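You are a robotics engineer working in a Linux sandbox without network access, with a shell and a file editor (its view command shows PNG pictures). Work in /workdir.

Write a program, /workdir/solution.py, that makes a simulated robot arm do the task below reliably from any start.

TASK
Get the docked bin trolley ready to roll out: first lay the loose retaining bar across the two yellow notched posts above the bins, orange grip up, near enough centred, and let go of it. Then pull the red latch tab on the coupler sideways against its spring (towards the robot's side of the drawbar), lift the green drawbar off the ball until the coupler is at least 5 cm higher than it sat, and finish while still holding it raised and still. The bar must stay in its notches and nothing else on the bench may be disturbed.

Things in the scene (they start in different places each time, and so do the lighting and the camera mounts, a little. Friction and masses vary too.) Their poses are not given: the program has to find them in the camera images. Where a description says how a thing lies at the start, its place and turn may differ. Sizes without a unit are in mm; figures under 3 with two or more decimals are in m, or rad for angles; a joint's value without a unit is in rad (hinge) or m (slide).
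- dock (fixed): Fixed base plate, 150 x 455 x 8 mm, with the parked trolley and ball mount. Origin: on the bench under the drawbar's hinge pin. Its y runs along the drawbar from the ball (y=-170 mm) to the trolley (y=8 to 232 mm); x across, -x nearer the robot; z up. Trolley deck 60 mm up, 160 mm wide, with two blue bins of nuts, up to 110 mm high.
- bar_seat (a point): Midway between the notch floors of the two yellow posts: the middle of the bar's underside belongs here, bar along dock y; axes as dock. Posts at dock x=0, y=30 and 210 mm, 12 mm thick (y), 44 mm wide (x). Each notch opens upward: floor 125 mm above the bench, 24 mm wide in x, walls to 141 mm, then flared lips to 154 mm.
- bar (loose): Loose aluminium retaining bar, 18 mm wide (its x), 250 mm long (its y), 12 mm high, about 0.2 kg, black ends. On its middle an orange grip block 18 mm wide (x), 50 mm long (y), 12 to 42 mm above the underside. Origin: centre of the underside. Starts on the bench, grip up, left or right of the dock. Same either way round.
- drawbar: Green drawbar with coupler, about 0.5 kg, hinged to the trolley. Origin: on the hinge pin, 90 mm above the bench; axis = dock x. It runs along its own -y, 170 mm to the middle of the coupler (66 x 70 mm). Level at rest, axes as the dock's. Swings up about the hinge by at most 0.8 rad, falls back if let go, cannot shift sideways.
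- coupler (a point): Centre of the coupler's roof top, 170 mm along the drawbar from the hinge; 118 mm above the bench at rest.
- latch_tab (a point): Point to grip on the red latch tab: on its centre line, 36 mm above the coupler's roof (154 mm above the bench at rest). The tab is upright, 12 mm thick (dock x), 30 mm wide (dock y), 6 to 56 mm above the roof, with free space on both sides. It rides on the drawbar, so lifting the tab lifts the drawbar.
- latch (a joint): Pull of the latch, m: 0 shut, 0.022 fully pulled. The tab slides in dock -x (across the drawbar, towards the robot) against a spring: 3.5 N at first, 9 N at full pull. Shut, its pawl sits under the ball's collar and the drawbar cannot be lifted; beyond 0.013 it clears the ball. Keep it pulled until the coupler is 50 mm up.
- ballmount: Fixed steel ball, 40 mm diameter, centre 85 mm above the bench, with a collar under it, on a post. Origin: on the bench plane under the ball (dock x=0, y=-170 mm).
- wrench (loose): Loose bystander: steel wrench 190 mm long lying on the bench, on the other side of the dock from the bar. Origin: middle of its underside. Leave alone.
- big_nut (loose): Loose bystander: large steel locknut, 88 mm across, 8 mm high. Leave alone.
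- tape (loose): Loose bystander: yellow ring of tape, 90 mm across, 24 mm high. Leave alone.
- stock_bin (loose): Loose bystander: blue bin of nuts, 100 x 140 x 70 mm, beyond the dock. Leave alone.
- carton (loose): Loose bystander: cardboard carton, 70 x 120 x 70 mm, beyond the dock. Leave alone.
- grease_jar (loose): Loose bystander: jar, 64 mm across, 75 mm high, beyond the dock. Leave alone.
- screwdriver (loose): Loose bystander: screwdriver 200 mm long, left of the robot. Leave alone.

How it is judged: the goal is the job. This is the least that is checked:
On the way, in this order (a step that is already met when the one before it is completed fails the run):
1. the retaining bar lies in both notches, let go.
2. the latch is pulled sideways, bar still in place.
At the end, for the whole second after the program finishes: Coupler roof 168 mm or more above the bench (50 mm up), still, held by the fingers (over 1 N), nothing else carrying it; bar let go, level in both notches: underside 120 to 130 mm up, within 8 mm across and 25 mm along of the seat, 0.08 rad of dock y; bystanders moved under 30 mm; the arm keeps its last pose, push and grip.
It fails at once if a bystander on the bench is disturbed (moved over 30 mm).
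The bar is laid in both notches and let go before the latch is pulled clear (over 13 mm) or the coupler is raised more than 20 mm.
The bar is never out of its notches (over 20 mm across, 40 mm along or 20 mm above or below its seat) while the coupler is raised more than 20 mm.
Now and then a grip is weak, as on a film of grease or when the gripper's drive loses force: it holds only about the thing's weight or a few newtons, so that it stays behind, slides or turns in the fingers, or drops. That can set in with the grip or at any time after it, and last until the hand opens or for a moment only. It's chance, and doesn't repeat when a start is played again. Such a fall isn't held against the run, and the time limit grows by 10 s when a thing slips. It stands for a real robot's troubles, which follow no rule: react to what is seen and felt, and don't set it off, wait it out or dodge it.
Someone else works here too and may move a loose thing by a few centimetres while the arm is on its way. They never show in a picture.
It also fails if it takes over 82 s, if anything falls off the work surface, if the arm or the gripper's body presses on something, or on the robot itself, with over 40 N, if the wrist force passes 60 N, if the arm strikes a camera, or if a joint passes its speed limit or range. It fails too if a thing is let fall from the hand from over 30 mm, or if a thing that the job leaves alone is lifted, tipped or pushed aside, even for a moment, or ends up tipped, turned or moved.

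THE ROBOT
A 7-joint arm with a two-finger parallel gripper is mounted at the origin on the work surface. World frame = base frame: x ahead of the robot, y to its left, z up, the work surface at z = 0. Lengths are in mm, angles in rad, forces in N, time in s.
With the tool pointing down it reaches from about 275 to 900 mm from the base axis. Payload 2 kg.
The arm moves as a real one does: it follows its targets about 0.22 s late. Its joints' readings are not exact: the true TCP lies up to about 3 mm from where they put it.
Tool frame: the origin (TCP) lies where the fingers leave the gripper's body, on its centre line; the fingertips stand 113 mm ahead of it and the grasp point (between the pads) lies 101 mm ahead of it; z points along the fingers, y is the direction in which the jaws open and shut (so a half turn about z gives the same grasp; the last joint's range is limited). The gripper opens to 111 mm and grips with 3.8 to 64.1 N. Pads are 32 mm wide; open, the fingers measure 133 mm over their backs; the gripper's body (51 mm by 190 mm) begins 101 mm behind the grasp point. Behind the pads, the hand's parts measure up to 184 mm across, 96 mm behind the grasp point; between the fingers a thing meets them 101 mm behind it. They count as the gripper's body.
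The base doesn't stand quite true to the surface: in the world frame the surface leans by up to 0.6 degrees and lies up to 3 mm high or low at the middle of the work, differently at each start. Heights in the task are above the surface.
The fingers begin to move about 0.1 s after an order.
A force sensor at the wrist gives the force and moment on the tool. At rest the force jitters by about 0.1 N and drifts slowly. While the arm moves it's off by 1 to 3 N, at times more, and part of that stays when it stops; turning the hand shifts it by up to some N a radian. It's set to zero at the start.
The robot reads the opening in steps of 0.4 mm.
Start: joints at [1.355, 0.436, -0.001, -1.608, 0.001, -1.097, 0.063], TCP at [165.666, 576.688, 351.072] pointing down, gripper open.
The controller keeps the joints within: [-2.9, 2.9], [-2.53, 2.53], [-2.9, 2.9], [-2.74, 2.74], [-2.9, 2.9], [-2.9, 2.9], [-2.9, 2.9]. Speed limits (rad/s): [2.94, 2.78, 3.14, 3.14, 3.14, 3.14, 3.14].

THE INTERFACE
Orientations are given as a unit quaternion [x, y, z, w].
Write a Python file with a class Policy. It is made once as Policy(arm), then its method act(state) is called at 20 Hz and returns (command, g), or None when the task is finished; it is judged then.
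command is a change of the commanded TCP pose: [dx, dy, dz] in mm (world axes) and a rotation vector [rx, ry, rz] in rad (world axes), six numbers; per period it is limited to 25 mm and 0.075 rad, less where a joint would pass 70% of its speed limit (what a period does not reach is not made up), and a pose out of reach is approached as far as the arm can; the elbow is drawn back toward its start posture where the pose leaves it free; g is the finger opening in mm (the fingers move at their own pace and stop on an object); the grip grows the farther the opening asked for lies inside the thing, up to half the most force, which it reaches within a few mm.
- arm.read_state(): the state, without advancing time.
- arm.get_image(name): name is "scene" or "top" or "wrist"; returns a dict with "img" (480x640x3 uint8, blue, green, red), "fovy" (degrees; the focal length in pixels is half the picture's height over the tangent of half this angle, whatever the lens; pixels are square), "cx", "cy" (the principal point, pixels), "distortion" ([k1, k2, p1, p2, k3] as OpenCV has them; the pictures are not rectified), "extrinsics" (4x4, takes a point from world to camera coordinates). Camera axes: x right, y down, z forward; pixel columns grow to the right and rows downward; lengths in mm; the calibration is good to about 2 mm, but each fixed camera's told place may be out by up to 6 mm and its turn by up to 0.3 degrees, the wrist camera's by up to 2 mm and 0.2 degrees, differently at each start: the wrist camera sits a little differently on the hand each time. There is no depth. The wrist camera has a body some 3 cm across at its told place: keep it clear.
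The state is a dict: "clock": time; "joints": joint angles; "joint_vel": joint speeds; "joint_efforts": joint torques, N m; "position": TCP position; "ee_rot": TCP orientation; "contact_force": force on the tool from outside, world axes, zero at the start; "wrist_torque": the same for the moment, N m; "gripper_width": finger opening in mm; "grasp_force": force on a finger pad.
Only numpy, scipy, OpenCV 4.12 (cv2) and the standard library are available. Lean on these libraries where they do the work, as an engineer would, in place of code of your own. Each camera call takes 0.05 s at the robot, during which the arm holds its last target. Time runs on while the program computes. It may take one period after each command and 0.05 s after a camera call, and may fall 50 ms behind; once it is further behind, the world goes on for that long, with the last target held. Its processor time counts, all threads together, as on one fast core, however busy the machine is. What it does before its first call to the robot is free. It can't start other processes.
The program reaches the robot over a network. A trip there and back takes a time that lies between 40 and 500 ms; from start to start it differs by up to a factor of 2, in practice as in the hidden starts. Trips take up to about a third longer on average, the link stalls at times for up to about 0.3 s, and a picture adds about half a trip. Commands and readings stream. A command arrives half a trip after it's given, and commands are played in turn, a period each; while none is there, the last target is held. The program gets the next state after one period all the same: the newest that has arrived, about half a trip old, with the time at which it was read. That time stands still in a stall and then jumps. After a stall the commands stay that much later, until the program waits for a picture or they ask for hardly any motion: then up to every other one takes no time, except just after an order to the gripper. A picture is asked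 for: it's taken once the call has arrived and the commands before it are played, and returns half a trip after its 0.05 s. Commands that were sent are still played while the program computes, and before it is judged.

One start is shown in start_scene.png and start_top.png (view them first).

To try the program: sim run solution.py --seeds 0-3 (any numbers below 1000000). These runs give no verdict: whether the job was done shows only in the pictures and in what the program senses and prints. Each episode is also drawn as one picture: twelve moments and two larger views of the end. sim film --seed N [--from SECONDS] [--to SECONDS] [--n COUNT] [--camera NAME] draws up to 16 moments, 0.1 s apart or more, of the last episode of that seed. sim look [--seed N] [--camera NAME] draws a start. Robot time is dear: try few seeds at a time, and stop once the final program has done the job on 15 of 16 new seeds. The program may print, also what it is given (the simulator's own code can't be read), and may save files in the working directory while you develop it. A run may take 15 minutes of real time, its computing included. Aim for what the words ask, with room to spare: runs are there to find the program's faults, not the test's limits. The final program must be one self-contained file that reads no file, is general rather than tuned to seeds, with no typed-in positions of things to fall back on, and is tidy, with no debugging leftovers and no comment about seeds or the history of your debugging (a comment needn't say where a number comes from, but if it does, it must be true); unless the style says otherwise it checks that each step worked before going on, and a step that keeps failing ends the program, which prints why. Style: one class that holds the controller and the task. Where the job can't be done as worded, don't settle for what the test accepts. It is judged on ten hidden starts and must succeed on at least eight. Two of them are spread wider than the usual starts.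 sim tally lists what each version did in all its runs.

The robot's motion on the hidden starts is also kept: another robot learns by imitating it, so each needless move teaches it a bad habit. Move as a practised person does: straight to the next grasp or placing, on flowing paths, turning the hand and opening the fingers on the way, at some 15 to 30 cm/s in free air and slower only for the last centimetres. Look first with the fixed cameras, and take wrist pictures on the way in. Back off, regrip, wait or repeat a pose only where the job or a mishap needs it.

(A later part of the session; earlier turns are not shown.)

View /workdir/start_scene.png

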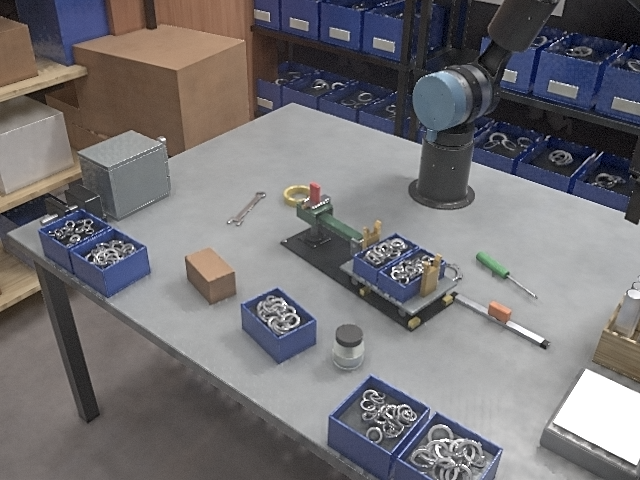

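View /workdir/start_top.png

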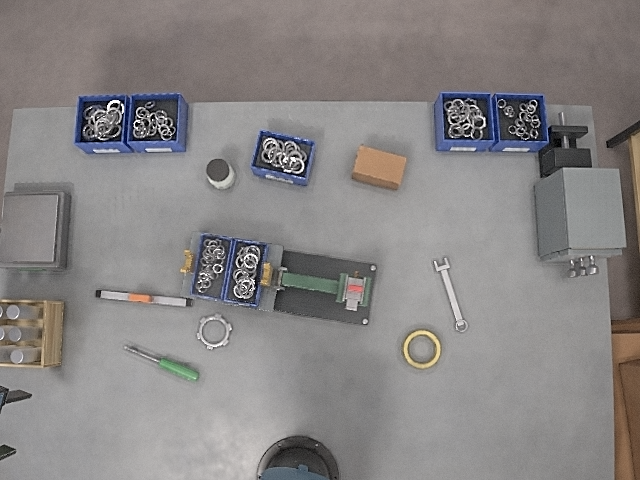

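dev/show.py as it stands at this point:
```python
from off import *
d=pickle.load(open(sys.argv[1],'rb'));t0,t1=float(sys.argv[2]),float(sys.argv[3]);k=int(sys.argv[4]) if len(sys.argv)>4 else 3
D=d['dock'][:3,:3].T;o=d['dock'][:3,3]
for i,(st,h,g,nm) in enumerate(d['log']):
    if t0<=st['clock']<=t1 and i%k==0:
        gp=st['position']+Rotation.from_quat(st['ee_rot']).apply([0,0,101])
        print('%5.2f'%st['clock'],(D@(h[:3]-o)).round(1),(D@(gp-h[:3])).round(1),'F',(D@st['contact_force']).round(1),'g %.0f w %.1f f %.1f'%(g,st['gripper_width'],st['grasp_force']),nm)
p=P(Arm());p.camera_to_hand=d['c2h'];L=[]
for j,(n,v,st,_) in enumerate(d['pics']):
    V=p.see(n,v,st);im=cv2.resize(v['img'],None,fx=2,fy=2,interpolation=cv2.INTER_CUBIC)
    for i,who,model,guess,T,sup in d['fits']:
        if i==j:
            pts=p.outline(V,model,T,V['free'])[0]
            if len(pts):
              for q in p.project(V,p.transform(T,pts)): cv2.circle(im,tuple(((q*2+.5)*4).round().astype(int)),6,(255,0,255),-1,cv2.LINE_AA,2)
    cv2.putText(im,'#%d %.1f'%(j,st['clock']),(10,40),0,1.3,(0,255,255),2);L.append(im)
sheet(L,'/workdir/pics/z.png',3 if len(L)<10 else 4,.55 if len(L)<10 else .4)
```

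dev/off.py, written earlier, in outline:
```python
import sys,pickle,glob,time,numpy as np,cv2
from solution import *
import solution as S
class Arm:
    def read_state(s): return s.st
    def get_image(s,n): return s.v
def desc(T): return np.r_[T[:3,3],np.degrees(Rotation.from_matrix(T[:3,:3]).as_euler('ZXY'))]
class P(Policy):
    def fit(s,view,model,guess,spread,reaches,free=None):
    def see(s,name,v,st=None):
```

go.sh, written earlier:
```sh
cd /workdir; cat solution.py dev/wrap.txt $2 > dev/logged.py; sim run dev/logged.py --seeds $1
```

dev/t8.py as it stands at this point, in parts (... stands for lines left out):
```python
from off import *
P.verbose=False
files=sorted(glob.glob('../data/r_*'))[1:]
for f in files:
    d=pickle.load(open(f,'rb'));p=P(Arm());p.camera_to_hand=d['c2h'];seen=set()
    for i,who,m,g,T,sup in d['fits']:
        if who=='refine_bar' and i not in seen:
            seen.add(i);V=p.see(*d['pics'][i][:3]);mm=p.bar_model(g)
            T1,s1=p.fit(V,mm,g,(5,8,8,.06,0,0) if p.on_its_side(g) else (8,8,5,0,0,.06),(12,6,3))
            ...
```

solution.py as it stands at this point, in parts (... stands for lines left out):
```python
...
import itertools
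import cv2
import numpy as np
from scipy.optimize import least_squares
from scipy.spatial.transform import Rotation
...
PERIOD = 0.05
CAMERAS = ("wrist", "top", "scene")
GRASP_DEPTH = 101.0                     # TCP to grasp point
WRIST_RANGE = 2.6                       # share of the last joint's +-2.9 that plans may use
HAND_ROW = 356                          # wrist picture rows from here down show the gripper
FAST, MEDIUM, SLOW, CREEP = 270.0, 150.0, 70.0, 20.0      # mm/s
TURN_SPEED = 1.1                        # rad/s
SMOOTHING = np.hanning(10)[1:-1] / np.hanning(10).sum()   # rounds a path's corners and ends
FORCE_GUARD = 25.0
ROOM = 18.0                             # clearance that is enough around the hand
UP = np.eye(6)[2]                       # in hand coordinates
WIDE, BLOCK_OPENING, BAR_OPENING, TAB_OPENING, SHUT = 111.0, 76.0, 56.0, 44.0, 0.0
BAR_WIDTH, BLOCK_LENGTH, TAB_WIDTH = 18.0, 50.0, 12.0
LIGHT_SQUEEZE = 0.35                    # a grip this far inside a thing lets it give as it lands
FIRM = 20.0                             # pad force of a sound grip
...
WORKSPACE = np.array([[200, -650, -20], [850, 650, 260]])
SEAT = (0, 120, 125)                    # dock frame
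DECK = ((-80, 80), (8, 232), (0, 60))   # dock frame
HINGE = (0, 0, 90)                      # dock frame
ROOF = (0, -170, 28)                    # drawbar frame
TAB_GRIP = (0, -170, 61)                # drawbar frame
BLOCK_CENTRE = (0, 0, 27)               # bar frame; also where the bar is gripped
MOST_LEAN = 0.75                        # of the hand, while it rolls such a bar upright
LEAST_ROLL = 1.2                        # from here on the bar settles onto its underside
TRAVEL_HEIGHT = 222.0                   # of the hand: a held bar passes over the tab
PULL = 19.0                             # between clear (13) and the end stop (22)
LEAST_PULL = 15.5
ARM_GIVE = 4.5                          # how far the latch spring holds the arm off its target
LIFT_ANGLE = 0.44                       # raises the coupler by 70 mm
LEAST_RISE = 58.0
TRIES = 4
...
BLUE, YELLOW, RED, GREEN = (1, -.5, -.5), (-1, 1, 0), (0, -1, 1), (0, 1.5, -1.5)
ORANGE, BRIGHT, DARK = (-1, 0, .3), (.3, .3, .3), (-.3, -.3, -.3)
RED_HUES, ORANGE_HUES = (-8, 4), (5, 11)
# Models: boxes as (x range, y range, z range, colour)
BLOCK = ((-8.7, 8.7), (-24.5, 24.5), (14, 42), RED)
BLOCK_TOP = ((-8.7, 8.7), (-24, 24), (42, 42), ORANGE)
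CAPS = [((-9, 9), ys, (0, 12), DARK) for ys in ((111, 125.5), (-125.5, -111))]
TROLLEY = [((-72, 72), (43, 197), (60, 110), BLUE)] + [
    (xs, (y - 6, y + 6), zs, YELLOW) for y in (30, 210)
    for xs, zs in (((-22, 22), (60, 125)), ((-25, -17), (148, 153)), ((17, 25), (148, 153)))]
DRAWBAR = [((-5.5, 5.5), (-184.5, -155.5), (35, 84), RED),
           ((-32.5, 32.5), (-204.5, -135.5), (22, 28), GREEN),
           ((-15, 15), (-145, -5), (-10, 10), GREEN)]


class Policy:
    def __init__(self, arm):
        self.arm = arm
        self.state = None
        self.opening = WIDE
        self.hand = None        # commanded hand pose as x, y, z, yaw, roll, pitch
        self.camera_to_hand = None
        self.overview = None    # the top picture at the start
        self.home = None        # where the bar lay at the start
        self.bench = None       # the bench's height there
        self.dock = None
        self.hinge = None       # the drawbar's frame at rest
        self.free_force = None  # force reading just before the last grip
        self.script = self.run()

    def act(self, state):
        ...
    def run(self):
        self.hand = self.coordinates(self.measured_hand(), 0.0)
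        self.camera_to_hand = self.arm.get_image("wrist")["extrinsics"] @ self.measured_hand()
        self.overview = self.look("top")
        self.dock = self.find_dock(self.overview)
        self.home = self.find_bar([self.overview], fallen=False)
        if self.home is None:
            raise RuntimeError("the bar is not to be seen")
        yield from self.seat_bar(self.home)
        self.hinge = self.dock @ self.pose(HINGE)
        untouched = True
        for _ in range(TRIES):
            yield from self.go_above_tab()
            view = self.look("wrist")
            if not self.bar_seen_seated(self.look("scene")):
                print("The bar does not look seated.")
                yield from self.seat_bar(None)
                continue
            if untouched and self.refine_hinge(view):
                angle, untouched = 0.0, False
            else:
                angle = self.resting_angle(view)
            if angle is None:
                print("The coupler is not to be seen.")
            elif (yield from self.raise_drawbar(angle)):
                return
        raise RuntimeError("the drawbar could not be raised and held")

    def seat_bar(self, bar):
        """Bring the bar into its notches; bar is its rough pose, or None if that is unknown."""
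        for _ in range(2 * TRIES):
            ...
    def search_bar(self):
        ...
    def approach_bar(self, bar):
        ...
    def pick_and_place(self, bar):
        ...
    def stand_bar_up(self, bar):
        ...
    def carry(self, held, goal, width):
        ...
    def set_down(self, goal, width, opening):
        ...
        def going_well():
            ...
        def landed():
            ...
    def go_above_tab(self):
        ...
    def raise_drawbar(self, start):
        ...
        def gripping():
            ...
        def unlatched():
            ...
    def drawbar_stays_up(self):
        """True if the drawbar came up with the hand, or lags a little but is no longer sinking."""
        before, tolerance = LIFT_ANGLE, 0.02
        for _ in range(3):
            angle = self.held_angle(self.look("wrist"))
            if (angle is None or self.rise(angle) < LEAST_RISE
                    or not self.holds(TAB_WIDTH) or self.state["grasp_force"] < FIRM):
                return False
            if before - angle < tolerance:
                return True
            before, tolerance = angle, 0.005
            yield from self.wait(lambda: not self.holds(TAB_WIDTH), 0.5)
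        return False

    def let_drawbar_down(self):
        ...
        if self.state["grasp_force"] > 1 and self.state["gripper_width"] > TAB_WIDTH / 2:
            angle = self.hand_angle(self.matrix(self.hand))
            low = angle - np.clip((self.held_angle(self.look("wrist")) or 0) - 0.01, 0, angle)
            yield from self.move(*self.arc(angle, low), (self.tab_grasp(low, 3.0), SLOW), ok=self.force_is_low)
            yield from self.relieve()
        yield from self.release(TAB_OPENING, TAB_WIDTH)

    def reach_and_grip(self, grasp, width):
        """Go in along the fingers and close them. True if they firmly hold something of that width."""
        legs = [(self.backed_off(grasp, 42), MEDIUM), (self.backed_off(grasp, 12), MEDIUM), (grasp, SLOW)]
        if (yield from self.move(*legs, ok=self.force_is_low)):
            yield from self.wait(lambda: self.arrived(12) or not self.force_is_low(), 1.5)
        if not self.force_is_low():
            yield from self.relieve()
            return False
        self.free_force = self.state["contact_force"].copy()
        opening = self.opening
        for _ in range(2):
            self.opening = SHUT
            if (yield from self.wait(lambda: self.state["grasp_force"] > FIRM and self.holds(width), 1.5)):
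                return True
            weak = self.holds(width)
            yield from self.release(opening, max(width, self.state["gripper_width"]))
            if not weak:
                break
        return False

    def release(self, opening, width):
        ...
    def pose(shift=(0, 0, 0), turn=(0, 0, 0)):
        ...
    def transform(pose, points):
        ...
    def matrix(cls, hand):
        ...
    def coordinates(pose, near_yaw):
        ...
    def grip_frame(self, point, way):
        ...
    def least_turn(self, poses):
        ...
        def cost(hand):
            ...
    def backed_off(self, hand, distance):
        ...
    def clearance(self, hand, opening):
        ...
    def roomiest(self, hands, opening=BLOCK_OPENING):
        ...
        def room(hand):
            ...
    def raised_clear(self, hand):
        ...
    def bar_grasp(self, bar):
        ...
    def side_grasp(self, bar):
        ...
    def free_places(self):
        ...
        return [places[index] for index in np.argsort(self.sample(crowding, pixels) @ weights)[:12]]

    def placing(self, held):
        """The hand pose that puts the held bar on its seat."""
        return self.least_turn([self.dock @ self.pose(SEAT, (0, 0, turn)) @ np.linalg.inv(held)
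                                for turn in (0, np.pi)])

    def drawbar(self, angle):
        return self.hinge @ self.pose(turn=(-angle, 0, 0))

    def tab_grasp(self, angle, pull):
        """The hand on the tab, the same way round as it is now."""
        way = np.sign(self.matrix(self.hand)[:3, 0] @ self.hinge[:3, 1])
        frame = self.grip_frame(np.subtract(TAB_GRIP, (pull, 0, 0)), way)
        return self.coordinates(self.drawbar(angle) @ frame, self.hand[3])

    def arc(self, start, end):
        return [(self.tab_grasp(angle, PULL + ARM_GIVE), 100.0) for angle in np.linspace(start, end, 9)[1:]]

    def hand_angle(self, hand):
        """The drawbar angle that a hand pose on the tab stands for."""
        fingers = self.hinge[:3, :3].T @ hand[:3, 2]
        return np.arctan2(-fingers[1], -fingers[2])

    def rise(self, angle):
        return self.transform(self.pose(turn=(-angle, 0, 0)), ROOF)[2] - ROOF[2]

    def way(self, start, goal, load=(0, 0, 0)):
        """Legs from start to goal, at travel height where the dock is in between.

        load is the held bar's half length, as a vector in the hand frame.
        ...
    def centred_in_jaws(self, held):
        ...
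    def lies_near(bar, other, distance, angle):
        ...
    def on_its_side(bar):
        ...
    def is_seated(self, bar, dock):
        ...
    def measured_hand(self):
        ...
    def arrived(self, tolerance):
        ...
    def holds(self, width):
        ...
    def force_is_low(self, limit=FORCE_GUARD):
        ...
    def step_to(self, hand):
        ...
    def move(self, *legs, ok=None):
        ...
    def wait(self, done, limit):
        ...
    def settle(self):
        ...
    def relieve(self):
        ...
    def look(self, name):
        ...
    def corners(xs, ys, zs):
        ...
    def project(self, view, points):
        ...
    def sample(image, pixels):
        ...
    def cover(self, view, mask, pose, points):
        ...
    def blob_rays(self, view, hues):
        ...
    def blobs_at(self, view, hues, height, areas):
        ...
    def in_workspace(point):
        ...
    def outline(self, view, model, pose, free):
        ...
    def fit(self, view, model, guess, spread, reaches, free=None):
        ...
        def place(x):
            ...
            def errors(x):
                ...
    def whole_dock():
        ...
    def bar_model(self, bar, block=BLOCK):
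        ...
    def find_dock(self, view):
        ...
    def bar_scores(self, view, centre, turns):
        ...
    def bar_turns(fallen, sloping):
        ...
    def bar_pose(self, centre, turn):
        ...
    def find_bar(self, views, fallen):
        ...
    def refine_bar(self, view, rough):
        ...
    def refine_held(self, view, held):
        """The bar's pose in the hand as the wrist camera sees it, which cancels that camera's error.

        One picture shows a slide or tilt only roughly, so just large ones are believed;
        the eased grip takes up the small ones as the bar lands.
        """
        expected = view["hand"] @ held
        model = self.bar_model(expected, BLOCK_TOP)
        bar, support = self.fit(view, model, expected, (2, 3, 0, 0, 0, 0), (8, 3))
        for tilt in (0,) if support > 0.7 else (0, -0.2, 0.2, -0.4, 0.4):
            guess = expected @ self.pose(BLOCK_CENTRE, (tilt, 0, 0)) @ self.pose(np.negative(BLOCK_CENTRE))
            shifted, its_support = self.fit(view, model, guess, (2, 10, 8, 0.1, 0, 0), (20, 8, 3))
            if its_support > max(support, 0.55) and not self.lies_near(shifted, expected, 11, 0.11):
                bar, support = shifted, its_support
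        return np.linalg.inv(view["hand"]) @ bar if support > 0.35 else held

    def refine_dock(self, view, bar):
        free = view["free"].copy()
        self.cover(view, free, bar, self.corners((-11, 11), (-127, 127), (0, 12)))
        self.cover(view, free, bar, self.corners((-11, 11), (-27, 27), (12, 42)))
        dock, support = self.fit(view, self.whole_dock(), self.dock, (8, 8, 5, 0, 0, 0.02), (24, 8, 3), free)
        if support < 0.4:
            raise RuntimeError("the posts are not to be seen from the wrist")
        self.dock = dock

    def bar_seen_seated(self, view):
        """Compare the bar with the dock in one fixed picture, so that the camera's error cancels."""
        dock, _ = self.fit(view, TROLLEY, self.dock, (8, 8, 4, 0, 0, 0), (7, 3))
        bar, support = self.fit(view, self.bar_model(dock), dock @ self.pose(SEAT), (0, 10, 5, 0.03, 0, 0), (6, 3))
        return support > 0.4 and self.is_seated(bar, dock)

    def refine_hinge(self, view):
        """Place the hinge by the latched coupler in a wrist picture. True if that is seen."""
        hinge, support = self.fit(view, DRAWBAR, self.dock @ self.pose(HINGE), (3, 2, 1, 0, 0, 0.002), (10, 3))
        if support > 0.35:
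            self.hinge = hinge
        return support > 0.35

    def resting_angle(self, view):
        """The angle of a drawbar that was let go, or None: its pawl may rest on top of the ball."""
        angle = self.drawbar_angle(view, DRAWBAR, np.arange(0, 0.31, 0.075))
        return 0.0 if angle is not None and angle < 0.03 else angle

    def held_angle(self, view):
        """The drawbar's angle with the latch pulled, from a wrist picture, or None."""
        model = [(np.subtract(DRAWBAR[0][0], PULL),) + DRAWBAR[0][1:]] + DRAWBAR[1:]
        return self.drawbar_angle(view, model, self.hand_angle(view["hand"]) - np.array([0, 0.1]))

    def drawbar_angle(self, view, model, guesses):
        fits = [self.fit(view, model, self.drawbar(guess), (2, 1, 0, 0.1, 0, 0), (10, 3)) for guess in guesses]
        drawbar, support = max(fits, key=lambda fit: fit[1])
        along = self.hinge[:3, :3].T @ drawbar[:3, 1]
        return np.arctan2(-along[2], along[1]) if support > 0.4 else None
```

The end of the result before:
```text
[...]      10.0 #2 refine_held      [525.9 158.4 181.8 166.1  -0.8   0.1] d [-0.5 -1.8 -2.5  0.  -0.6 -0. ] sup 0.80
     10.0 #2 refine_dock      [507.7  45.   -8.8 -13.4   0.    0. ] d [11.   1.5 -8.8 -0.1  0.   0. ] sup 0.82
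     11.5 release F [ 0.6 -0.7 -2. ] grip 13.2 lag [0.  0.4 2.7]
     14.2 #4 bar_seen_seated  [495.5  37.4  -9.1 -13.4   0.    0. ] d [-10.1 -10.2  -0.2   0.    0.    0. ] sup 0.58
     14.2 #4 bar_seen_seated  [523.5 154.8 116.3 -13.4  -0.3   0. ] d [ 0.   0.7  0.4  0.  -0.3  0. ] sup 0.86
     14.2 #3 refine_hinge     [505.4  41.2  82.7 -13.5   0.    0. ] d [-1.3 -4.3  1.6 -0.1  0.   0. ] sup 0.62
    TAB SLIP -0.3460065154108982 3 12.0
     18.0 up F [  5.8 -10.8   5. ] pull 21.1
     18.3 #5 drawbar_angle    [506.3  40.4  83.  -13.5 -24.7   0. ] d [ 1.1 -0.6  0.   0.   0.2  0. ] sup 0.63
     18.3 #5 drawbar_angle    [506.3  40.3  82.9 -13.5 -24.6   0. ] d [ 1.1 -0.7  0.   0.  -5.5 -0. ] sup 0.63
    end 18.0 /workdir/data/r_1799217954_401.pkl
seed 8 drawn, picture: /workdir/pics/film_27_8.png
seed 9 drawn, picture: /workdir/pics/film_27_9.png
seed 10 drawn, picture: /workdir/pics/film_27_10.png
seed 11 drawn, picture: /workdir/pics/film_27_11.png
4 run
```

```bash
cd /workdir/dev; python3 show.py ../data/r_1799217982_347.pkl 35.5 42 3; python3 - <<'E'
from off import *
L=[]
for f,ids in (('r_1799217982_347',(8,10,12,14)),('r_1799217954_401',(3,5)),('r_1799217969_352',(8,10))):
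    d=pickle.load(open('../data/%s.pkl'%f,'rb'));p=P(Arm());p.camera_to_hand=d['c2h']
    for j in ids:
        V=p.see(*d['pics'][j][:3]);i,who,m,g,T,sup=[x for x in d['fits'] if x[0]==j][0]
        im=cv2.resize(V['img'][:380,170:400],None,fx=2.3,fy=2.3,interpolation=cv2.INTER_CUBIC)
        for q in p.project(V,p.transform(T,p.outline(V,m,T,V['free'])[0])): cv2.circle(im,tuple((((q-(170,0))*2.3+.65)*4).round().astype(int)),6,(255,0,255),-1,cv2.LINE_AA,2)
        L.append(im)
sheet(L,'../pics/z.png',4,1)
E
```

View /workdir/pics/z.png

```text
35.64 [ -23.4 -170.8  152. ] [17.2  0.5  0.8] F [8.  4.1 9.7] g 0 w 12.0 f 32.1 raise_drawbar/wait
35.80 [ -23.4 -170.8  152. ] [9.7 0.5 0.9] F [9.9 4.6 4.3] g 0 w 12.0 f 32.1 raise_drawbar/wait
35.95 [ -23.4 -170.1  153.9] [ 6.1 -0.3 -1.1] F [10.2  4.   2.8] g 0 w 12.0 f 32.1 raise_drawbar/move
36.10 [ -23.4 -166.   163.6] [  5.3  -4.4 -10.7] F [10.2  4.2  4.5] g 0 w 12.0 f 32.1 raise_drawbar/move
36.24 [ -23.4 -159.4  176.9] [  5.2 -10.9 -24.1] F [10.6  4.3  4.8] g 0 w 12.0 f 32.1 raise_drawbar/move
36.40 [ -23.4 -151.7  189.8] [  4.8 -18.5 -36.7] F [11.   4.5 -2.6] g 0 w 12.0 f 32.1 raise_drawbar/move
36.54 [ -23.4 -143.   202. ] [  3.7 -25.7 -44.9] F [10.6  5.5 -2.3] g 0 w 12.0 f 32.1 raise_drawbar/move
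36.69 [ -23.4 -134.   212.8] [  3.7 -30.3 -45.1] F [10.7  1.5 -2. ] g 0 w 12.0 f 32.0 raise_drawbar/move
36.81 [ -23.4 -129.1  218.1] [  3.3 -30.2 -40.1] F [10.9  0.2 -1.9] g 0 w 12.0 f 32.0 raise_drawbar/move
37.01 [ -23.4 -128.7  218.6] [  2.7 -20.6 -24. ] F [11.  -3.6  0.4] g 0 w 13.1 f 4.5 raise_drawbar/wait
37.15 [ -23.4 -128.7  218.6] [  2.6 -12.6 -13. ] F [11.6 -3.5  1.9] g 0 w 12.0 f 32.1 raise_drawbar/wait
37.30 [ -23.4 -128.7  218.6] [ 2.7 -5.4 -4.5] F [10.6 -4.2  3.6] g 0 w 12.0 f 32.1 raise_drawbar/wait
38.33 [ -21.9 -128.7  218.6] [ 1.2 -0.8  0.6] F [10.2  0.5 -1.1] g 0 w 12.0 f 32.1 let_drawbar_down/move
38.44 [ -14.6 -128.7  218.6] [-6.1 -0.8  0.6] F [10.1  0.6 -0.8] g 0 w 12.0 f 32.1 let_drawbar_down/move
38.63 [  -5.9 -128.7  218.6] [-14.8  -0.8   0.6] F [10.2  0.5 -0.7] g 0 w 12.0 f 32.1 let_drawbar_down/move
38.77 [  -3.  -128.7  218.6] [-17.1  -0.7   0.8] F [10.1  0.1 -1.3] g 0 w 12.0 f 32.1 let_drawbar_down/move
38.92 [  -2.9 -128.7  218.6] [-12.9  -0.6   1. ] F [ 8.8  0.4 -1. ] g 0 w 12.0 f 32.1 settle/wait
39.08 [  -2.9 -128.7  218.6] [-6.2 -0.7  0.7] F [ 7.7  1.1 -0.9] g 0 w 12.0 f 32.1 settle/wait
39.23 [  -2.9 -128.7  218.6] [-1.4 -0.9  0.5] F [ 6.   1.8 -0.1] g 44 w 12.0 f 32.1 release/wait
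39.38 [  -2.9 -128.7  218.6] [ 0.5 -1.   0.4] F [ 5.7  1.8 -0.1] g 44 w 12.0 f 32.1 release/wait
39.53 [  -2.9 -128.7  218.6] [ 0.9 -0.9  0.5] F [ 5.2  2.1 -1.8] g 44 w 12.3 f 1.8 release/wait
39.69 [  -2.8 -130.9  218.3] [-0.7  2.4  0.1] F [ 1.9  5.3 -1. ] g 44 w 40.7 f 0.0 go_above_tab/move
39.80 [  -2.  -142.   217.1] [-1.3 13.6  1.4] F [ 1.6  5.  -1.2] g 44 w 43.6 f 0.0 go_above_tab/move
39.99 [  -0.9 -157.5  215.4] [-2.3 29.2  3.3] F [ 1.9  5.3 -1.3] g 44 w 43.9 f 0.0 go_above_tab/move
40.11 [  -0.1 -168.6  214.2] [-3.  40.   4.2] F [ 1.9  5.3 -1.3] g 44 w 43.9 f 0.0 go_above_tab/move
40.28 [   0.1 -170.8  214. ] [-2.8 42.1  3.1] F [ 2.1  5.7 -1.5] g 44 w 43.9 f 0.0 go_above_tab/move
41.51 [   0.  -170.2  213.1] [0.1 0.2 1.2] F [ 2.   4.9 -0.4] g 44 w 43.9 f 0.0 reach_and_grip/move
41.67 [  -0.5 -166.7  203.2] [ 0.7 -3.8 11.1] F [1.8 5.2 0.2] g 44 w 43.9 f 0.0 reach_and_grip/move
41.83 [  -0.9 -165.3  183.7] [ 1.  -5.3 30.5] F [ 1.8  5.  -0.1] g 44 w 43.9 f 0.0 reach_and_grip/move
41.97 [  -0.9 -166.1  168.9] [ 1.2 -4.4 45.2] F [2.2 4.8 0.3] g 44 w 43.9 f 0.0 reach_and_grip/move
```

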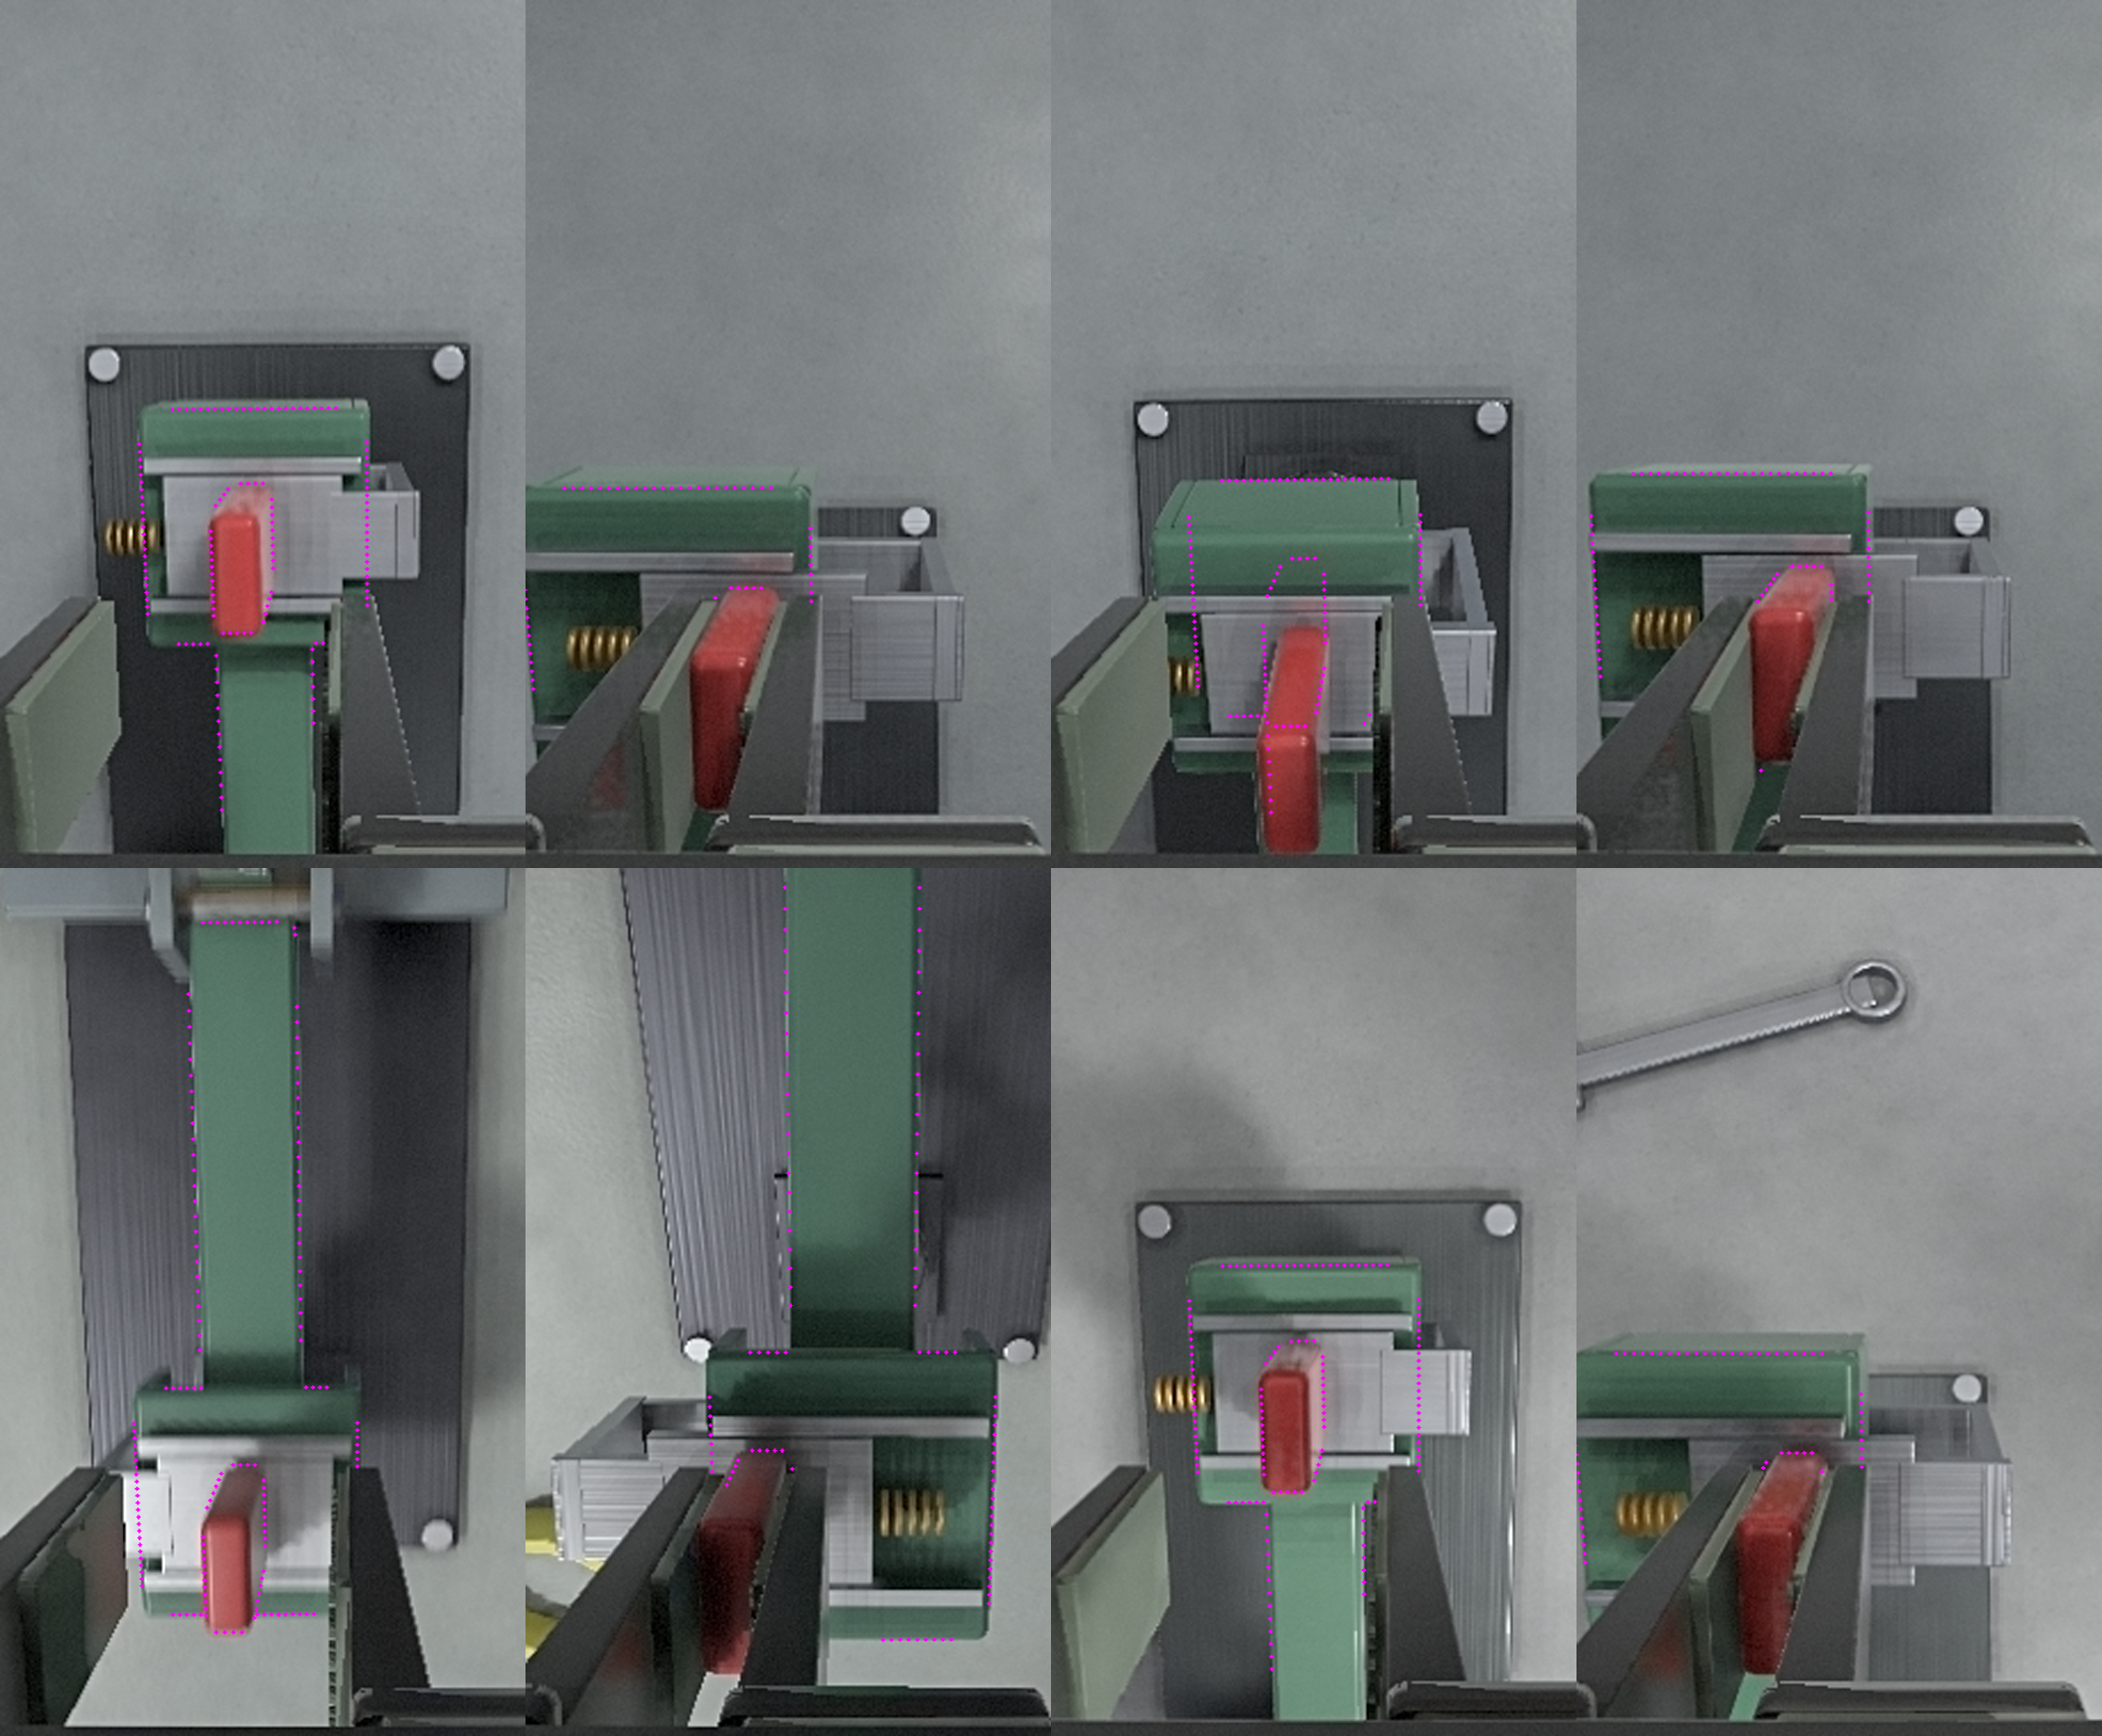

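```bash
cd /workdir; python3 - <<'E'
exec(open('dev/ed.py').read())
between("DRAWBAR = [","\n\nclass Policy",'''DRAWBAR = [((-5.5, 5.5), (-184.5, -155.5), (35, 84), RED),
           ((-32.5, 32.5), (-204.5, -135.5), (22, 28), GREEN),
           ((-32.5, 32.5), (-204.5, -198), (-12, 28), GREEN),
           ((26, 32.5), (-204.5, -135.5), (-12, 28), GREEN),
           ((-15, 15), (-145, -5), (-10, 10), GREEN)]
''')
between("        untouched = True","        raise RuntimeError(\"the drawbar could",'''        for _ in range(TRIES):
            yield from self.go_above_tab()
            latched = self.scene_hinge is None
            if latched:
                self.refine_hinge(self.look("wrist"))
            view = self.look("scene")
            dock = self.dock_in_scene(view)
            if not self.bar_seen_seated(view, dock):
                print("The bar does not look seated.")
                yield from self.seat_bar(None)
                continue
            if latched:
                self.scene_hinge, _ = self.fit(view, DRAWBAR[1:], dock @ self.pose(HINGE), (0, 3, 3, 0, 0, 0), (4, 2))
            # A drawbar that fell may rest with its pawl on top of the ball.
            angle = 0.0 if latched else self.drawbar_angle(view)
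            if angle is None:
                raise RuntimeError("the drawbar is not to be seen")
            if (yield from self.raise_drawbar(angle)):
                return
''')
rep('''        self.free_force = None ''','''        self.scene_hinge = None  # the same where the scene camera sees it
        self.free_force = None ''')
between("        before, tolerance = LIFT","    def reach_and_grip",'''        before, tolerance = LIFT_ANGLE, 0.025
        for _ in range(3):
            angle = self.drawbar_angle(self.look("scene"))
            if not self.holds(TAB_WIDTH) or self.state["grasp_force"] < FIRM:
                return False
            if angle is None:
                raise RuntimeError("the tab is held up, but the drawbar is not to be seen")
            if self.rise(angle) < LEAST_RISE:
                return False
            if before - angle < tolerance:
                return True
            before, tolerance = angle, 0.008
            yield from self.wait(lambda: not self.holds(TAB_WIDTH), 0.5)
        return False

    def let_drawbar_down(self):
        """Set down whatever is still held of the drawbar, ease the latch shut and let go."""
        yield from self.relieve()
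        angle = low = self.hand_angle()
        if self.state["gripper_width"] > TAB_WIDTH / 2 and angle > 0.02:
            seen = self.drawbar_angle(self.look("scene"))
            if self.state["gripper_width"] > TAB_WIDTH / 2:
                low = 0.0 if seen is None else np.clip(angle - seen + 0.01, 0, angle)
                self.opening = TAB_WIDTH - LIGHT_SQUEEZE
        yield from self.move(*self.arc(angle, low), (self.tab_grasp(low, 3.0), SLOW), ok=self.force_is_low)
        yield from self.relieve()
        yield from self.release(TAB_OPENING, TAB_WIDTH)

''')
rep('''    def hand_angle(self, hand):
        """The drawbar angle that a hand pose on the tab stands for."""
        fingers = self.hinge[:3, :3].T @ hand[:3, 2]''','''    def hand_angle(self):
        """The drawbar angle that the commanded hand pose stands for."""
        fingers = self.hinge[:3, :3].T @ self.matrix(self.hand)[:3, 2]''')
rep('''    def drawbar(self, angle):
        return self.hinge @ self.pose(turn=(-angle, 0, 0))

''','')
rep("self.coordinates(self.drawbar(angle) @ frame,","self.coordinates(self.hinge @ self.swing(angle) @ frame,")
rep('''    def rise(self, angle):
        return self.transform(self.pose(turn=(-angle, 0, 0)), ROOF)''','''    def swing(self, angle):
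        return self.pose(turn=(-angle, 0, 0))

    def rise(self, angle):
        return self.transform(self.swing(angle), ROOF)''')
between("        for tilt in (0,) if","    def refine_dock",'''        guesses = [expected @ self.pose(BLOCK_CENTRE, (tilt, 0, 0)) @ self.pose(np.negative(BLOCK_CENTRE))
                   for tilt in ((0,) if support > 0.55 else (0, -0.25, 0.25))]
        shifted, its_support = max((self.fit(view, model, guess, (2, 10, 8, 0.1, 0, 0), (20, 8, 3))
                                    for guess in guesses), key=lambda fit: fit[1])
        if its_support > max(support, 0.55) and not self.lies_near(shifted, expected, 11, 0.11):
            print("The bar has shifted in the fingers.")
            bar, support = shifted, its_support
        return np.linalg.inv(view["hand"]) @ bar if support > 0.35 else held

''')
i=s.index("    def bar_seen_seated")
s=s[:i]+'''    def refine_hinge(self, view):
        """Place the hinge by the latched coupler in a wrist picture."""
        self.hinge, support = self.fit(view, DRAWBAR, self.dock @ self.pose(HINGE), (3, 3, 1, 0, 0, 0.002), (12, 3))
        if support < 0.3:
            raise RuntimeError("the coupler is not to be seen from the wrist")

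    def dock_in_scene(self, view):
        """The dock where the scene camera sees it; judging things against that cancels its error."""
        return self.fit(view, TROLLEY, self.dock, (8, 8, 4, 0, 0, 0), (8, 3))[0]

    def bar_seen_seated(self, view, dock):
        bar, support = self.fit(view, self.bar_model(dock), dock @ self.pose(SEAT), (0, 10, 5, 0.03, 0, 0), (6, 3))
        return support > 0.4 and self.is_seated(bar, dock)

    def drawbar_angle(self, view):
        """How far the drawbar is swung up in a scene picture, or None."""
        marks = [(0, y, 0) for y in range(-130, -50, 10)]
        marks += [(33, y, z) for y in (-195, -170, -145) for z in (-5, 8, 20)]
        drawbars = [self.scene_hinge @ self.swing(angle) for angle in np.arange(0, 0.7, 0.015)]
        pixels = self.project(view, [self.transform(drawbar, marks) for drawbar in drawbars])
        greenness = self.sample(cv2.blur(view["colour"], (3, 3)), pixels) @ GREEN
        guess = drawbars[greenness.sum(axis=1).argmax()]
        drawbar, support = self.fit(view, DRAWBAR[1:], guess, (0, 0, 0, 0.05, 0, 0), (5, 2))
        along = self.scene_hinge[:3, :3].T @ drawbar[:3, 1]
        return max(np.arctan2(-along[2], along[1]), 0.0) if support > 0.25 else None
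'''
save()
E
cd dev; cat > t9.py <<'E'
from off import *
P.verbose=False
for f in sorted(glob.glob('../data/r_*'))[2:]:
    d=pickle.load(open(f,'rb'));p=P(Arm());p.camera_to_hand=d['c2h'];p.dock=d['dock'];o=''
    for i,who,m,g,T,sup in d['fits']:
        if who=='refine_hinge':
            V=p.see(*d['pics'][i][:3]);T1,s1=p.fit(V,DRAWBAR,g,(3,3,1,0,0,.002),(12,3));o+=' hinge %s %.2f (old %s %.2f)'%(desc(np.linalg.inv(g)@T1)[:3],s1,desc(np.linalg.inv(g)@T)[:3],sup)
        if who=='bar_seen_seated' and len(m)==4:
            V=p.see(*d['pics'][i][:3]);D=p.dock_in_scene(V)
            if p.scene_hinge is None: p.scene_hinge,s1=p.fit(V,DRAWBAR[1:],D@p.pose(HINGE),(0,3,3,0,0,0),(4,2));o+=' sh %s %.2f'%(desc(np.linalg.inv(D@p.pose(HINGE))@p.scene_hinge)[1:3],s1)
            o+=' angle %.3f'%p.drawbar_angle(V)
    if o:print(f[-12:-4],o)
E
python3 t9.py; cd ..; cat > dev/slip.txt <<'E'
_L=Policy
class Policy(_L):
    n=0;m=0;left=None;left2=None
    def act(s,st):
        c=super().act(st)
        if c is None: return c
        r=np.random.default_rng()
        if s.log[-1][3]=='carry/move' and s.left is None:
            s.n+=1
            if s.n==25: s.left=3;print('BAR SLIDE',s.left)
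        if s.left:
            s.left-=1;return c[0],18.02
        if s.log[-1][3]=='raise_drawbar/move' and s.left2 is None and abs(s.hand[5])>s.__dict__.setdefault('when',r.uniform(.15,.43)):
            s.left2=int(r.choice([4,6,10]));s.o=60;print('TAB SLIP',s.hand[5],s.left2,s.o)
        if s.left2:
            s.left2-=1;return c[0],s.o
        return c
E
bash dev/go.sh 12-14 dev/slip.txt
```

```text
7310_953  sh [ 0.71 -0.51] 0.56 angle 0.000 hinge [-0.97 -0.88  1.21] 0.66 (old [-1.04 -0.83  1.14] 0.65)
7312_462  sh [-0.13 -0.14] 0.74 angle 0.000 hinge [-1.77 -0.63  1.48] 0.83 (old [-1.84 -0.58  1.41] 0.85)
7314_708  sh [-0.88 -2.  ] 0.29 angle 0.000 hinge [-1.16 -1.82  0.78] 0.61 (old [-1.22 -1.79  0.74] 0.62)
7338_728  sh [-3.59  0.1 ] 0.29 angle 0.000 hinge [-1.06 -1.22  0.23] 0.73 (old [-1.16 -1.23  0.13] 0.69)
17701_14  sh [-0.56 -1.66] 0.38 angle 0.002 hinge [-1.22  1.22 -0.29] 0.67 (old [-1.5  -0.22  0.91] 0.68)
7701_248  sh [ 2.23 -0.95] 0.74 angle 0.000 hinge [-1.22  1.36 -0.55] 0.61 (old [-1.55 -0.19  0.31] 0.64)
7703_224  sh [-0.93 -0.18] 0.59 angle 0.000 hinge [-0.77 -1.09  0.46] 0.77 (old [-0.83 -1.1   0.4 ] 0.75)
7705_752  sh [-0.89  0.3 ] 0.29 angle 0.002 hinge [-1.59  1.35 -0.36] 0.61 (old [-1.87 -0.08  0.96] 0.66)
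7777_224  sh [-1.12 -0.53] 0.46 angle 0.000 hinge [-0.46  1.31 -0.4 ] 0.67 (old [-0.57 -0.22  0.25] 0.70)
7781_752  sh [-0.45  0.52] 0.29 angle 0.000 hinge [-2.09  0.88 -0.37] 0.58 (old [-2.34 -0.55  1.  ] 0.65)
7803_248  sh [ 2.25 -0.71] 0.74 angle 0.000 hinge [-2.03 -1.64  1.07] 0.81 (old [-2.08 -1.62  1.08] 0.84)
seed 12: ran (33.91 s, 0.39 s of it while the program computed)
  peaks (forces smoothed over 0.04 s; joint_speed as a share of its limit): {'wrist_N': 29.49, 'joint_speed': 0.31}
  printed:
      0.5 #0 find_dock        [630.1 -52.2   0.   -9.6   0.    0. ] d [ 3.5  0.   0.  -1.   0.   0. ] sup 0.85
      3.2 #1 refine_bar       [632.8 313.3  -3.  164.4   0.    0. ] d [-0.5 -2.5 -3.   2.9  0.   0. ] sup 0.91
    BAR SLIDE 3
      7.4 #2 refine_held      [652.2  71.1 186.1 169.9   0.    0.2] d [-2.1  1.9  0.  -0.   0.   0. ] sup 0.52
      7.4 #2 <genexpr>        [651.1  74.7 175.  169.8   3.3   0.2] d [ -0.2  -1.5 -11.   -0.    3.3  -0. ] sup 0.74
      7.4 #2 <genexpr>        [651.1  74.1 173.3 169.9   0.4   0.2] d [ -0.4   9.  -11.8   0.   14.7  -0. ] sup 0.67
      7.4 #2 <genexpr>        [652.5  77.7 178.2 169.9   0.3   0.2] d [ -1.1 -13.1  -5.6   0.  -14.   -0. ] sup 0.58
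    The bar has shifted in the fingers.
      7.4 #2 refine_dock      [631.5 -55.   -2.   -9.2   0.    0. ] d [ 1.8 -2.5 -2.   0.5  0.   0. ] sup 0.92
      8.7 release F [-6.9 -1.4 25.8] grip 12.0 lag [ 0.2 -0.  -0.6]
    The bar did not go into the notches freely.
    The bar is not where it was expected.
     14.2 #10 refine_bar       [643.6  50.2 105.3 149.8 -27.4  -5.5] d [  4.2   0.5  -2.9  -0.3 -13.6  -5.4] sup 0.23
     14.2 #10 refine_bar       [646.2  48.9 107.8 171.6  -2.9  -0.4] d [-1.  -0.3 -0.5  2.  10.9 -0.9] sup 0.39
     14.2 #10 refine_dock      [631.8 -55.4  -0.4  -9.1   0.    0. ] d [ 0.4 -0.3  1.5  0.1  0.   0. ] sup 0.79
     17.1 #11 refine_held      [648.9  58.1 172.5 171.2  -1.2   0. ] d [ 0.9 -0.2 -0.   0.   0.  -0. ] sup 0.19
     17.1 #11 <genexpr>        [654.   89.2 202.4 171.2  25.8   0. ] d [  0.6 -32.3  29.2   0.   27.   -0. ] sup 0.16
     17.1 #11 <genexpr>        [652.   65.9 172.3 171.2 -31.1   0. ] d [ -0.9  -1.4  -1.6  -0.  -15.5   0. ] sup 0.30
     17.1 #11 <genexpr>        [651.6  61.1 196.7 171.2  20.1   0. ] d [-1.3 -4.7 25.2 -0.   7.  -0. ] sup 0.39
     17.1 #11 refine_dock      [631.5 -54.8  -2.   -9.2   0.    0. ] d [-0.4  0.5 -1.5 -0.1  0.   0. ] sup 0.84
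     18.6 release F [-0.4 -1.1 -1.1] grip 13.7 lag [-0.  -0.   2.7]
     20.9 #12 refine_hinge     [630.  -57.1  89.8  -9.2   0.    0. ] d [-1.1 -2.5  1.8 -0.   0.   0. ] sup 0.72
     21.2 #13 dock_in_scene    [628.  -56.7  -5.3  -9.2   0.    0. ] d [-3.2 -2.5 -3.3 -0.   0.   0. ] sup 0.48
     21.2 #13 bar_seen_seated  [649.5  76.4 116.9  -9.2   0.6  -0. ] d [ 0.  14.8 -2.9 -0.   0.6  0. ] sup 0.61
     21.2 #13 run              [627.1 -62.4  85.3  -9.2   0.    0. ] d [ 0.  -5.7  0.6 -0.   0.   0. ] sup 0.34
    TAB SLIP -0.41579267987438134 10 60
     25.0 up F [ 0.  -0.1  0.5] pull 24.0
     25.2 #14 drawbar_angle    [627.1 -62.4  85.3  -9.2 -15.2  -0. ] d [ 0.  -0.   0.   0.   0.2 -0. ] sup 0.19
    The tab slipped in the fingers.
     25.5 #15 drawbar_angle    [627.1 -62.4  85.3  -9.2 -14.2   0. ] d [-0.  -0.  -0.   0.   5.6 -0. ] sup 0.19
     27.2 release F [  5.1 -10.9   0.7] grip 14.2 lag [ 3.5 -4.6 -1.2]
     28.5 #16 dock_in_scene    [628.1 -56.7  -5.2  -9.2   0.    0. ] d [-3.1 -2.5 -3.2 -0.   0.   0. ] sup 0.48
     28.5 #16 bar_seen_seated  [649.6  76.3 117.1  -9.2   0.4   0. ] d [ 0.  14.8 -2.6 -0.   0.4 -0. ] sup 0.61
     28.5 #16 drawbar_angle    [627.1 -62.4  85.3  -9.2   0.2  -0. ] d [ 0. -0.  0. -0.  1. -0.] sup 0.36
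     32.3 up F [ 6.8 -8.9  3.4] pull 19.8
     32.5 #17 drawbar_angle    [627.1 -62.4  85.3  -9.2 -31.1   0. ] d [ 0.   0.  -0.   0.  -0.2  0. ] sup 0.20
    Giving up: the tab is held up, but the drawbar is not to be seen
    end 32.3 /workdir/data/r_1799218121_410.pkl
seed 13: ran (27.96 s, 0.07 s of it while the program computed)
  peaks (forces smoothed over 0.04 s; joint_speed as a share of its limit): {'wrist_N': 28.35, 'joint_speed': 0.29}; upsets: ['bar was moved 32 mm at 4.2 s']
  printed:
      0.5 #0 find_dock        [523.6  67.7   0.   -0.5   0.    0. ] d [-0.   2.4  0.   0.1  0.   0. ] sup 0.83
      5.1 #1 refine_bar       [ 454.7 -421.6   -4.7  159.9    0.     0. ] d [ 0.1 -0.  -4.7  1.7  0.   0. ] sup 0.95
    BAR SLIDE 3
     10.6 #2 refine_held      [525.7 177.3 186.4 179.3  -0.1   0.1] d [-2.3  0.6  0.   0.   0.  -0. ] sup 0.51
     10.6 #2 <genexpr>        [525.1 178.3 177.4 179.3  -1.7   0.1] d [-1.6 -0.4 -9.   0.  -1.6 -0. ] sup 0.83
     10.6 #2 <genexpr>        [525.1 178.4 176.3 179.3  -2.2   0.1] d [-1.6  8.7 -9.1  0.  12.3 -0. ] sup 0.78
     10.6 #2 <genexpr>        [523.7 171.3 181.4 179.3  12.4   0.1] d [-0.3 -1.5 -5.6 -0.  -1.8 -0. ] sup 0.78
     10.6 #2 refine_dock      [522.9  63.5  -2.1  -0.7   0.    0. ] d [-0.7 -4.1 -2.1 -0.3  0.   0. ] sup 0.90
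     12.0 release F [-2.2 -0.1 22.1] grip 12.6 lag [0.1 0.4 9.8]
     14.6 #3 refine_hinge     [522.5  61.4  88.4  -0.7   0.    0. ] d [-0.4 -2.1  0.5  0.   0.   0. ] sup 0.70
     14.9 #4 dock_in_scene    [513.1  62.6  -3.8  -0.7   0.    0. ] d [-9.7 -1.1 -1.7  0.   0.   0. ] sup 0.58
     14.9 #4 bar_seen_seated  [514.7 185.6 121.1  -0.7   0.6   0. ] d [ 0.   3.  -0.1  0.   0.6  0. ] sup 0.62
     14.9 #4 run              [513.1  63.3  86.2  -0.7   0.    0. ] d [ 0.   0.7 -0.   0.   0.   0. ] sup 0.49
    TAB SLIP -0.34600651541089805 10 60
     18.8 up F [0.3 1.1 0.8] pull 23.5
     19.2 #5 drawbar_angle    [513.1  63.3  86.2  -0.7 -13.6   0. ] d [ 0.   0.   0.  -0.   6.2 -0. ] sup 0.47
    The tab slipped in the fingers.
     19.5 #6 drawbar_angle    [513.1  63.3  86.2  -0.7 -13.4   0. ] d [ 0.   0.   0.  -0.   6.4 -0. ] sup 0.45
     20.6 release F [ 6.1  6.6 -9.1] grip 9.1 lag [-5.7  1.4  0.7]
     22.2 #7 dock_in_scene    [513.3  62.6  -3.6  -0.7   0.    0. ] d [-9.6 -1.1 -1.5  0.   0.   0. ] sup 0.58
     22.2 #7 bar_seen_seated  [514.9 185.6 121.2  -0.7   0.5  -0. ] d [-0.   3.  -0.3  0.   0.5  0. ] sup 0.63
     22.2 #7 drawbar_angle    [513.1  63.3  86.2  -0.7  -0.1  -0. ] d [ 0.  -0.   0.  -0.   3.3  0. ] sup 0.51
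     26.3 up F [  8.4 -10.1   4.6] pull 20.1
     26.6 #8 drawbar_angle    [513.1  63.3  86.2  -0.7 -32.7  -0. ] d [ 0.   0.   0.  -0.  -2.6 -0. ] sup 0.27
    end 26.3 /workdir/data/r_1799218114_342.pkl
seed 14: ran (25.97 s, 0.09 s of it while the program computed)
  peaks (forces smoothed over 0.04 s; joint_speed as a share of its limit): {'wrist_N': 26.6, 'joint_speed': 0.35}
  printed:
      0.5 #0 find_dock        [601.8  37.4   0.   10.4   0.    0. ] d [ 3.9 -0.6  0.  -0.4  0.   0. ] sup 0.81
      5.2 #1 refine_bar       [ 543.7 -450.3   -1.9   62.8    0.     0. ] d [-0.1 -1.5 -1.9 -0.2  0.   0. ] sup 0.94
    BAR SLIDE 3
     10.4 #2 refine_held      [575.6 149.8 186.8  11.7   0.   -0.1] d [-2.1  3.4 -0.   0.   0.  -0. ] sup 0.47
     10.4 #2 <genexpr>        [577.9 146.8 171.5  11.7   2.8  -0.1] d [ -0.5  -0.1 -15.4   0.    2.8  -0. ] sup 0.85
     10.4 #2 <genexpr>        [576.8 138.1 193.8  11.7 -17.4  -0.1] d [-3.4 -3.2  5.5  0.  -3.1  0. ] sup 0.44
     10.4 #2 <genexpr>        [578.  145.5 181.2  11.7   9.8  -0.1] d [-0.7 -9.4 -4.3 -0.  -4.6 -0. ] sup 0.67
    The bar has shifted in the fingers.
     10.4 #2 refine_dock      [605.2  30.3  -4.   10.4   0.    0. ] d [ 2.1 -7.5 -4.   0.   0.   0. ] sup 0.80
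     11.7 release F [-5.2  1.8 27.3] grip 12.1 lag [ 0.1 -0.3  5.1]
     14.0 #3 refine_hinge     [604.5  31.6  86.   10.4   0.    0. ] d [-0.5  1.4  0.  -0.   0.   0. ] sup 0.63
     14.3 #4 dock_in_scene    [604.2  23.6  -5.2  10.4   0.    0. ] d [-2.2 -6.4 -1.2 -0.   0.   0. ] sup 0.36
     14.3 #4 bar_seen_seated  [580.7 150.7 118.1  10.4   0.2  -0. ] d [-0.   9.2 -1.8 -0.   0.2  0. ] sup 0.91
     14.3 #4 run              [602.7  31.6  83.9  10.4   0.    0. ] d [-0.   8.1 -0.9 -0.   0.   0. ] sup 0.72
    TAB SLIP 0.26302397850393133 6 60
    The tab slipped in the fingers.
     18.2 #5 drawbar_angle    [602.7  31.6  83.9  10.4   0.    0. ] d [-0.   0.   0.  -0.   0.9  0. ] sup 0.72
     19.0 release F [-0.1 -0.6  0.2] grip 0.0 lag [-5.3 -1.2  0.3]
     20.6 #6 dock_in_scene    [603.5  23.6  -5.9  10.4   0.    0. ] d [-2.9 -6.3 -1.9 -0.   0.   0. ] sup 0.37
     20.6 #6 bar_seen_seated  [580.1 150.4 117.6  10.4   0.2  -0. ] d [ 0.   8.9 -1.6  0.   0.2  0. ] sup 0.93
     20.6 #6 drawbar_angle    [602.7  31.6  83.9  10.4   0.    0. ] d [-0.   0.   0.   0.   0.9 -0. ] sup 0.72
     24.3 up F [ 9.6 -8.9  0.7] pull 19.0
     24.6 #7 drawbar_angle    [602.7  31.6  83.9  10.4 -25.5   0. ] d [ 0.   0.  -0.   0.   2.9 -0. ] sup 0.78
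    end 24.3 /workdir/data/r_1799218111_342.pkl
seed 12 drawn, picture: /workdir/pics/film_30_12.png
seed 13 drawn, picture: /workdir/pics/film_30_13.png
seed 14 drawn, picture: /workdir/pics/film_30_14.png
3 run
Traceback (most recent call last):
  File "/workdir/dev/t9.py", line 11, in <module>
    o+=' angle %.3f'%p.drawbar_angle(V)
       ~~~~~~~~~~~~~^~~~~~~~~~~~~~~~~~~
TypeError: must be real number, not NoneType
```

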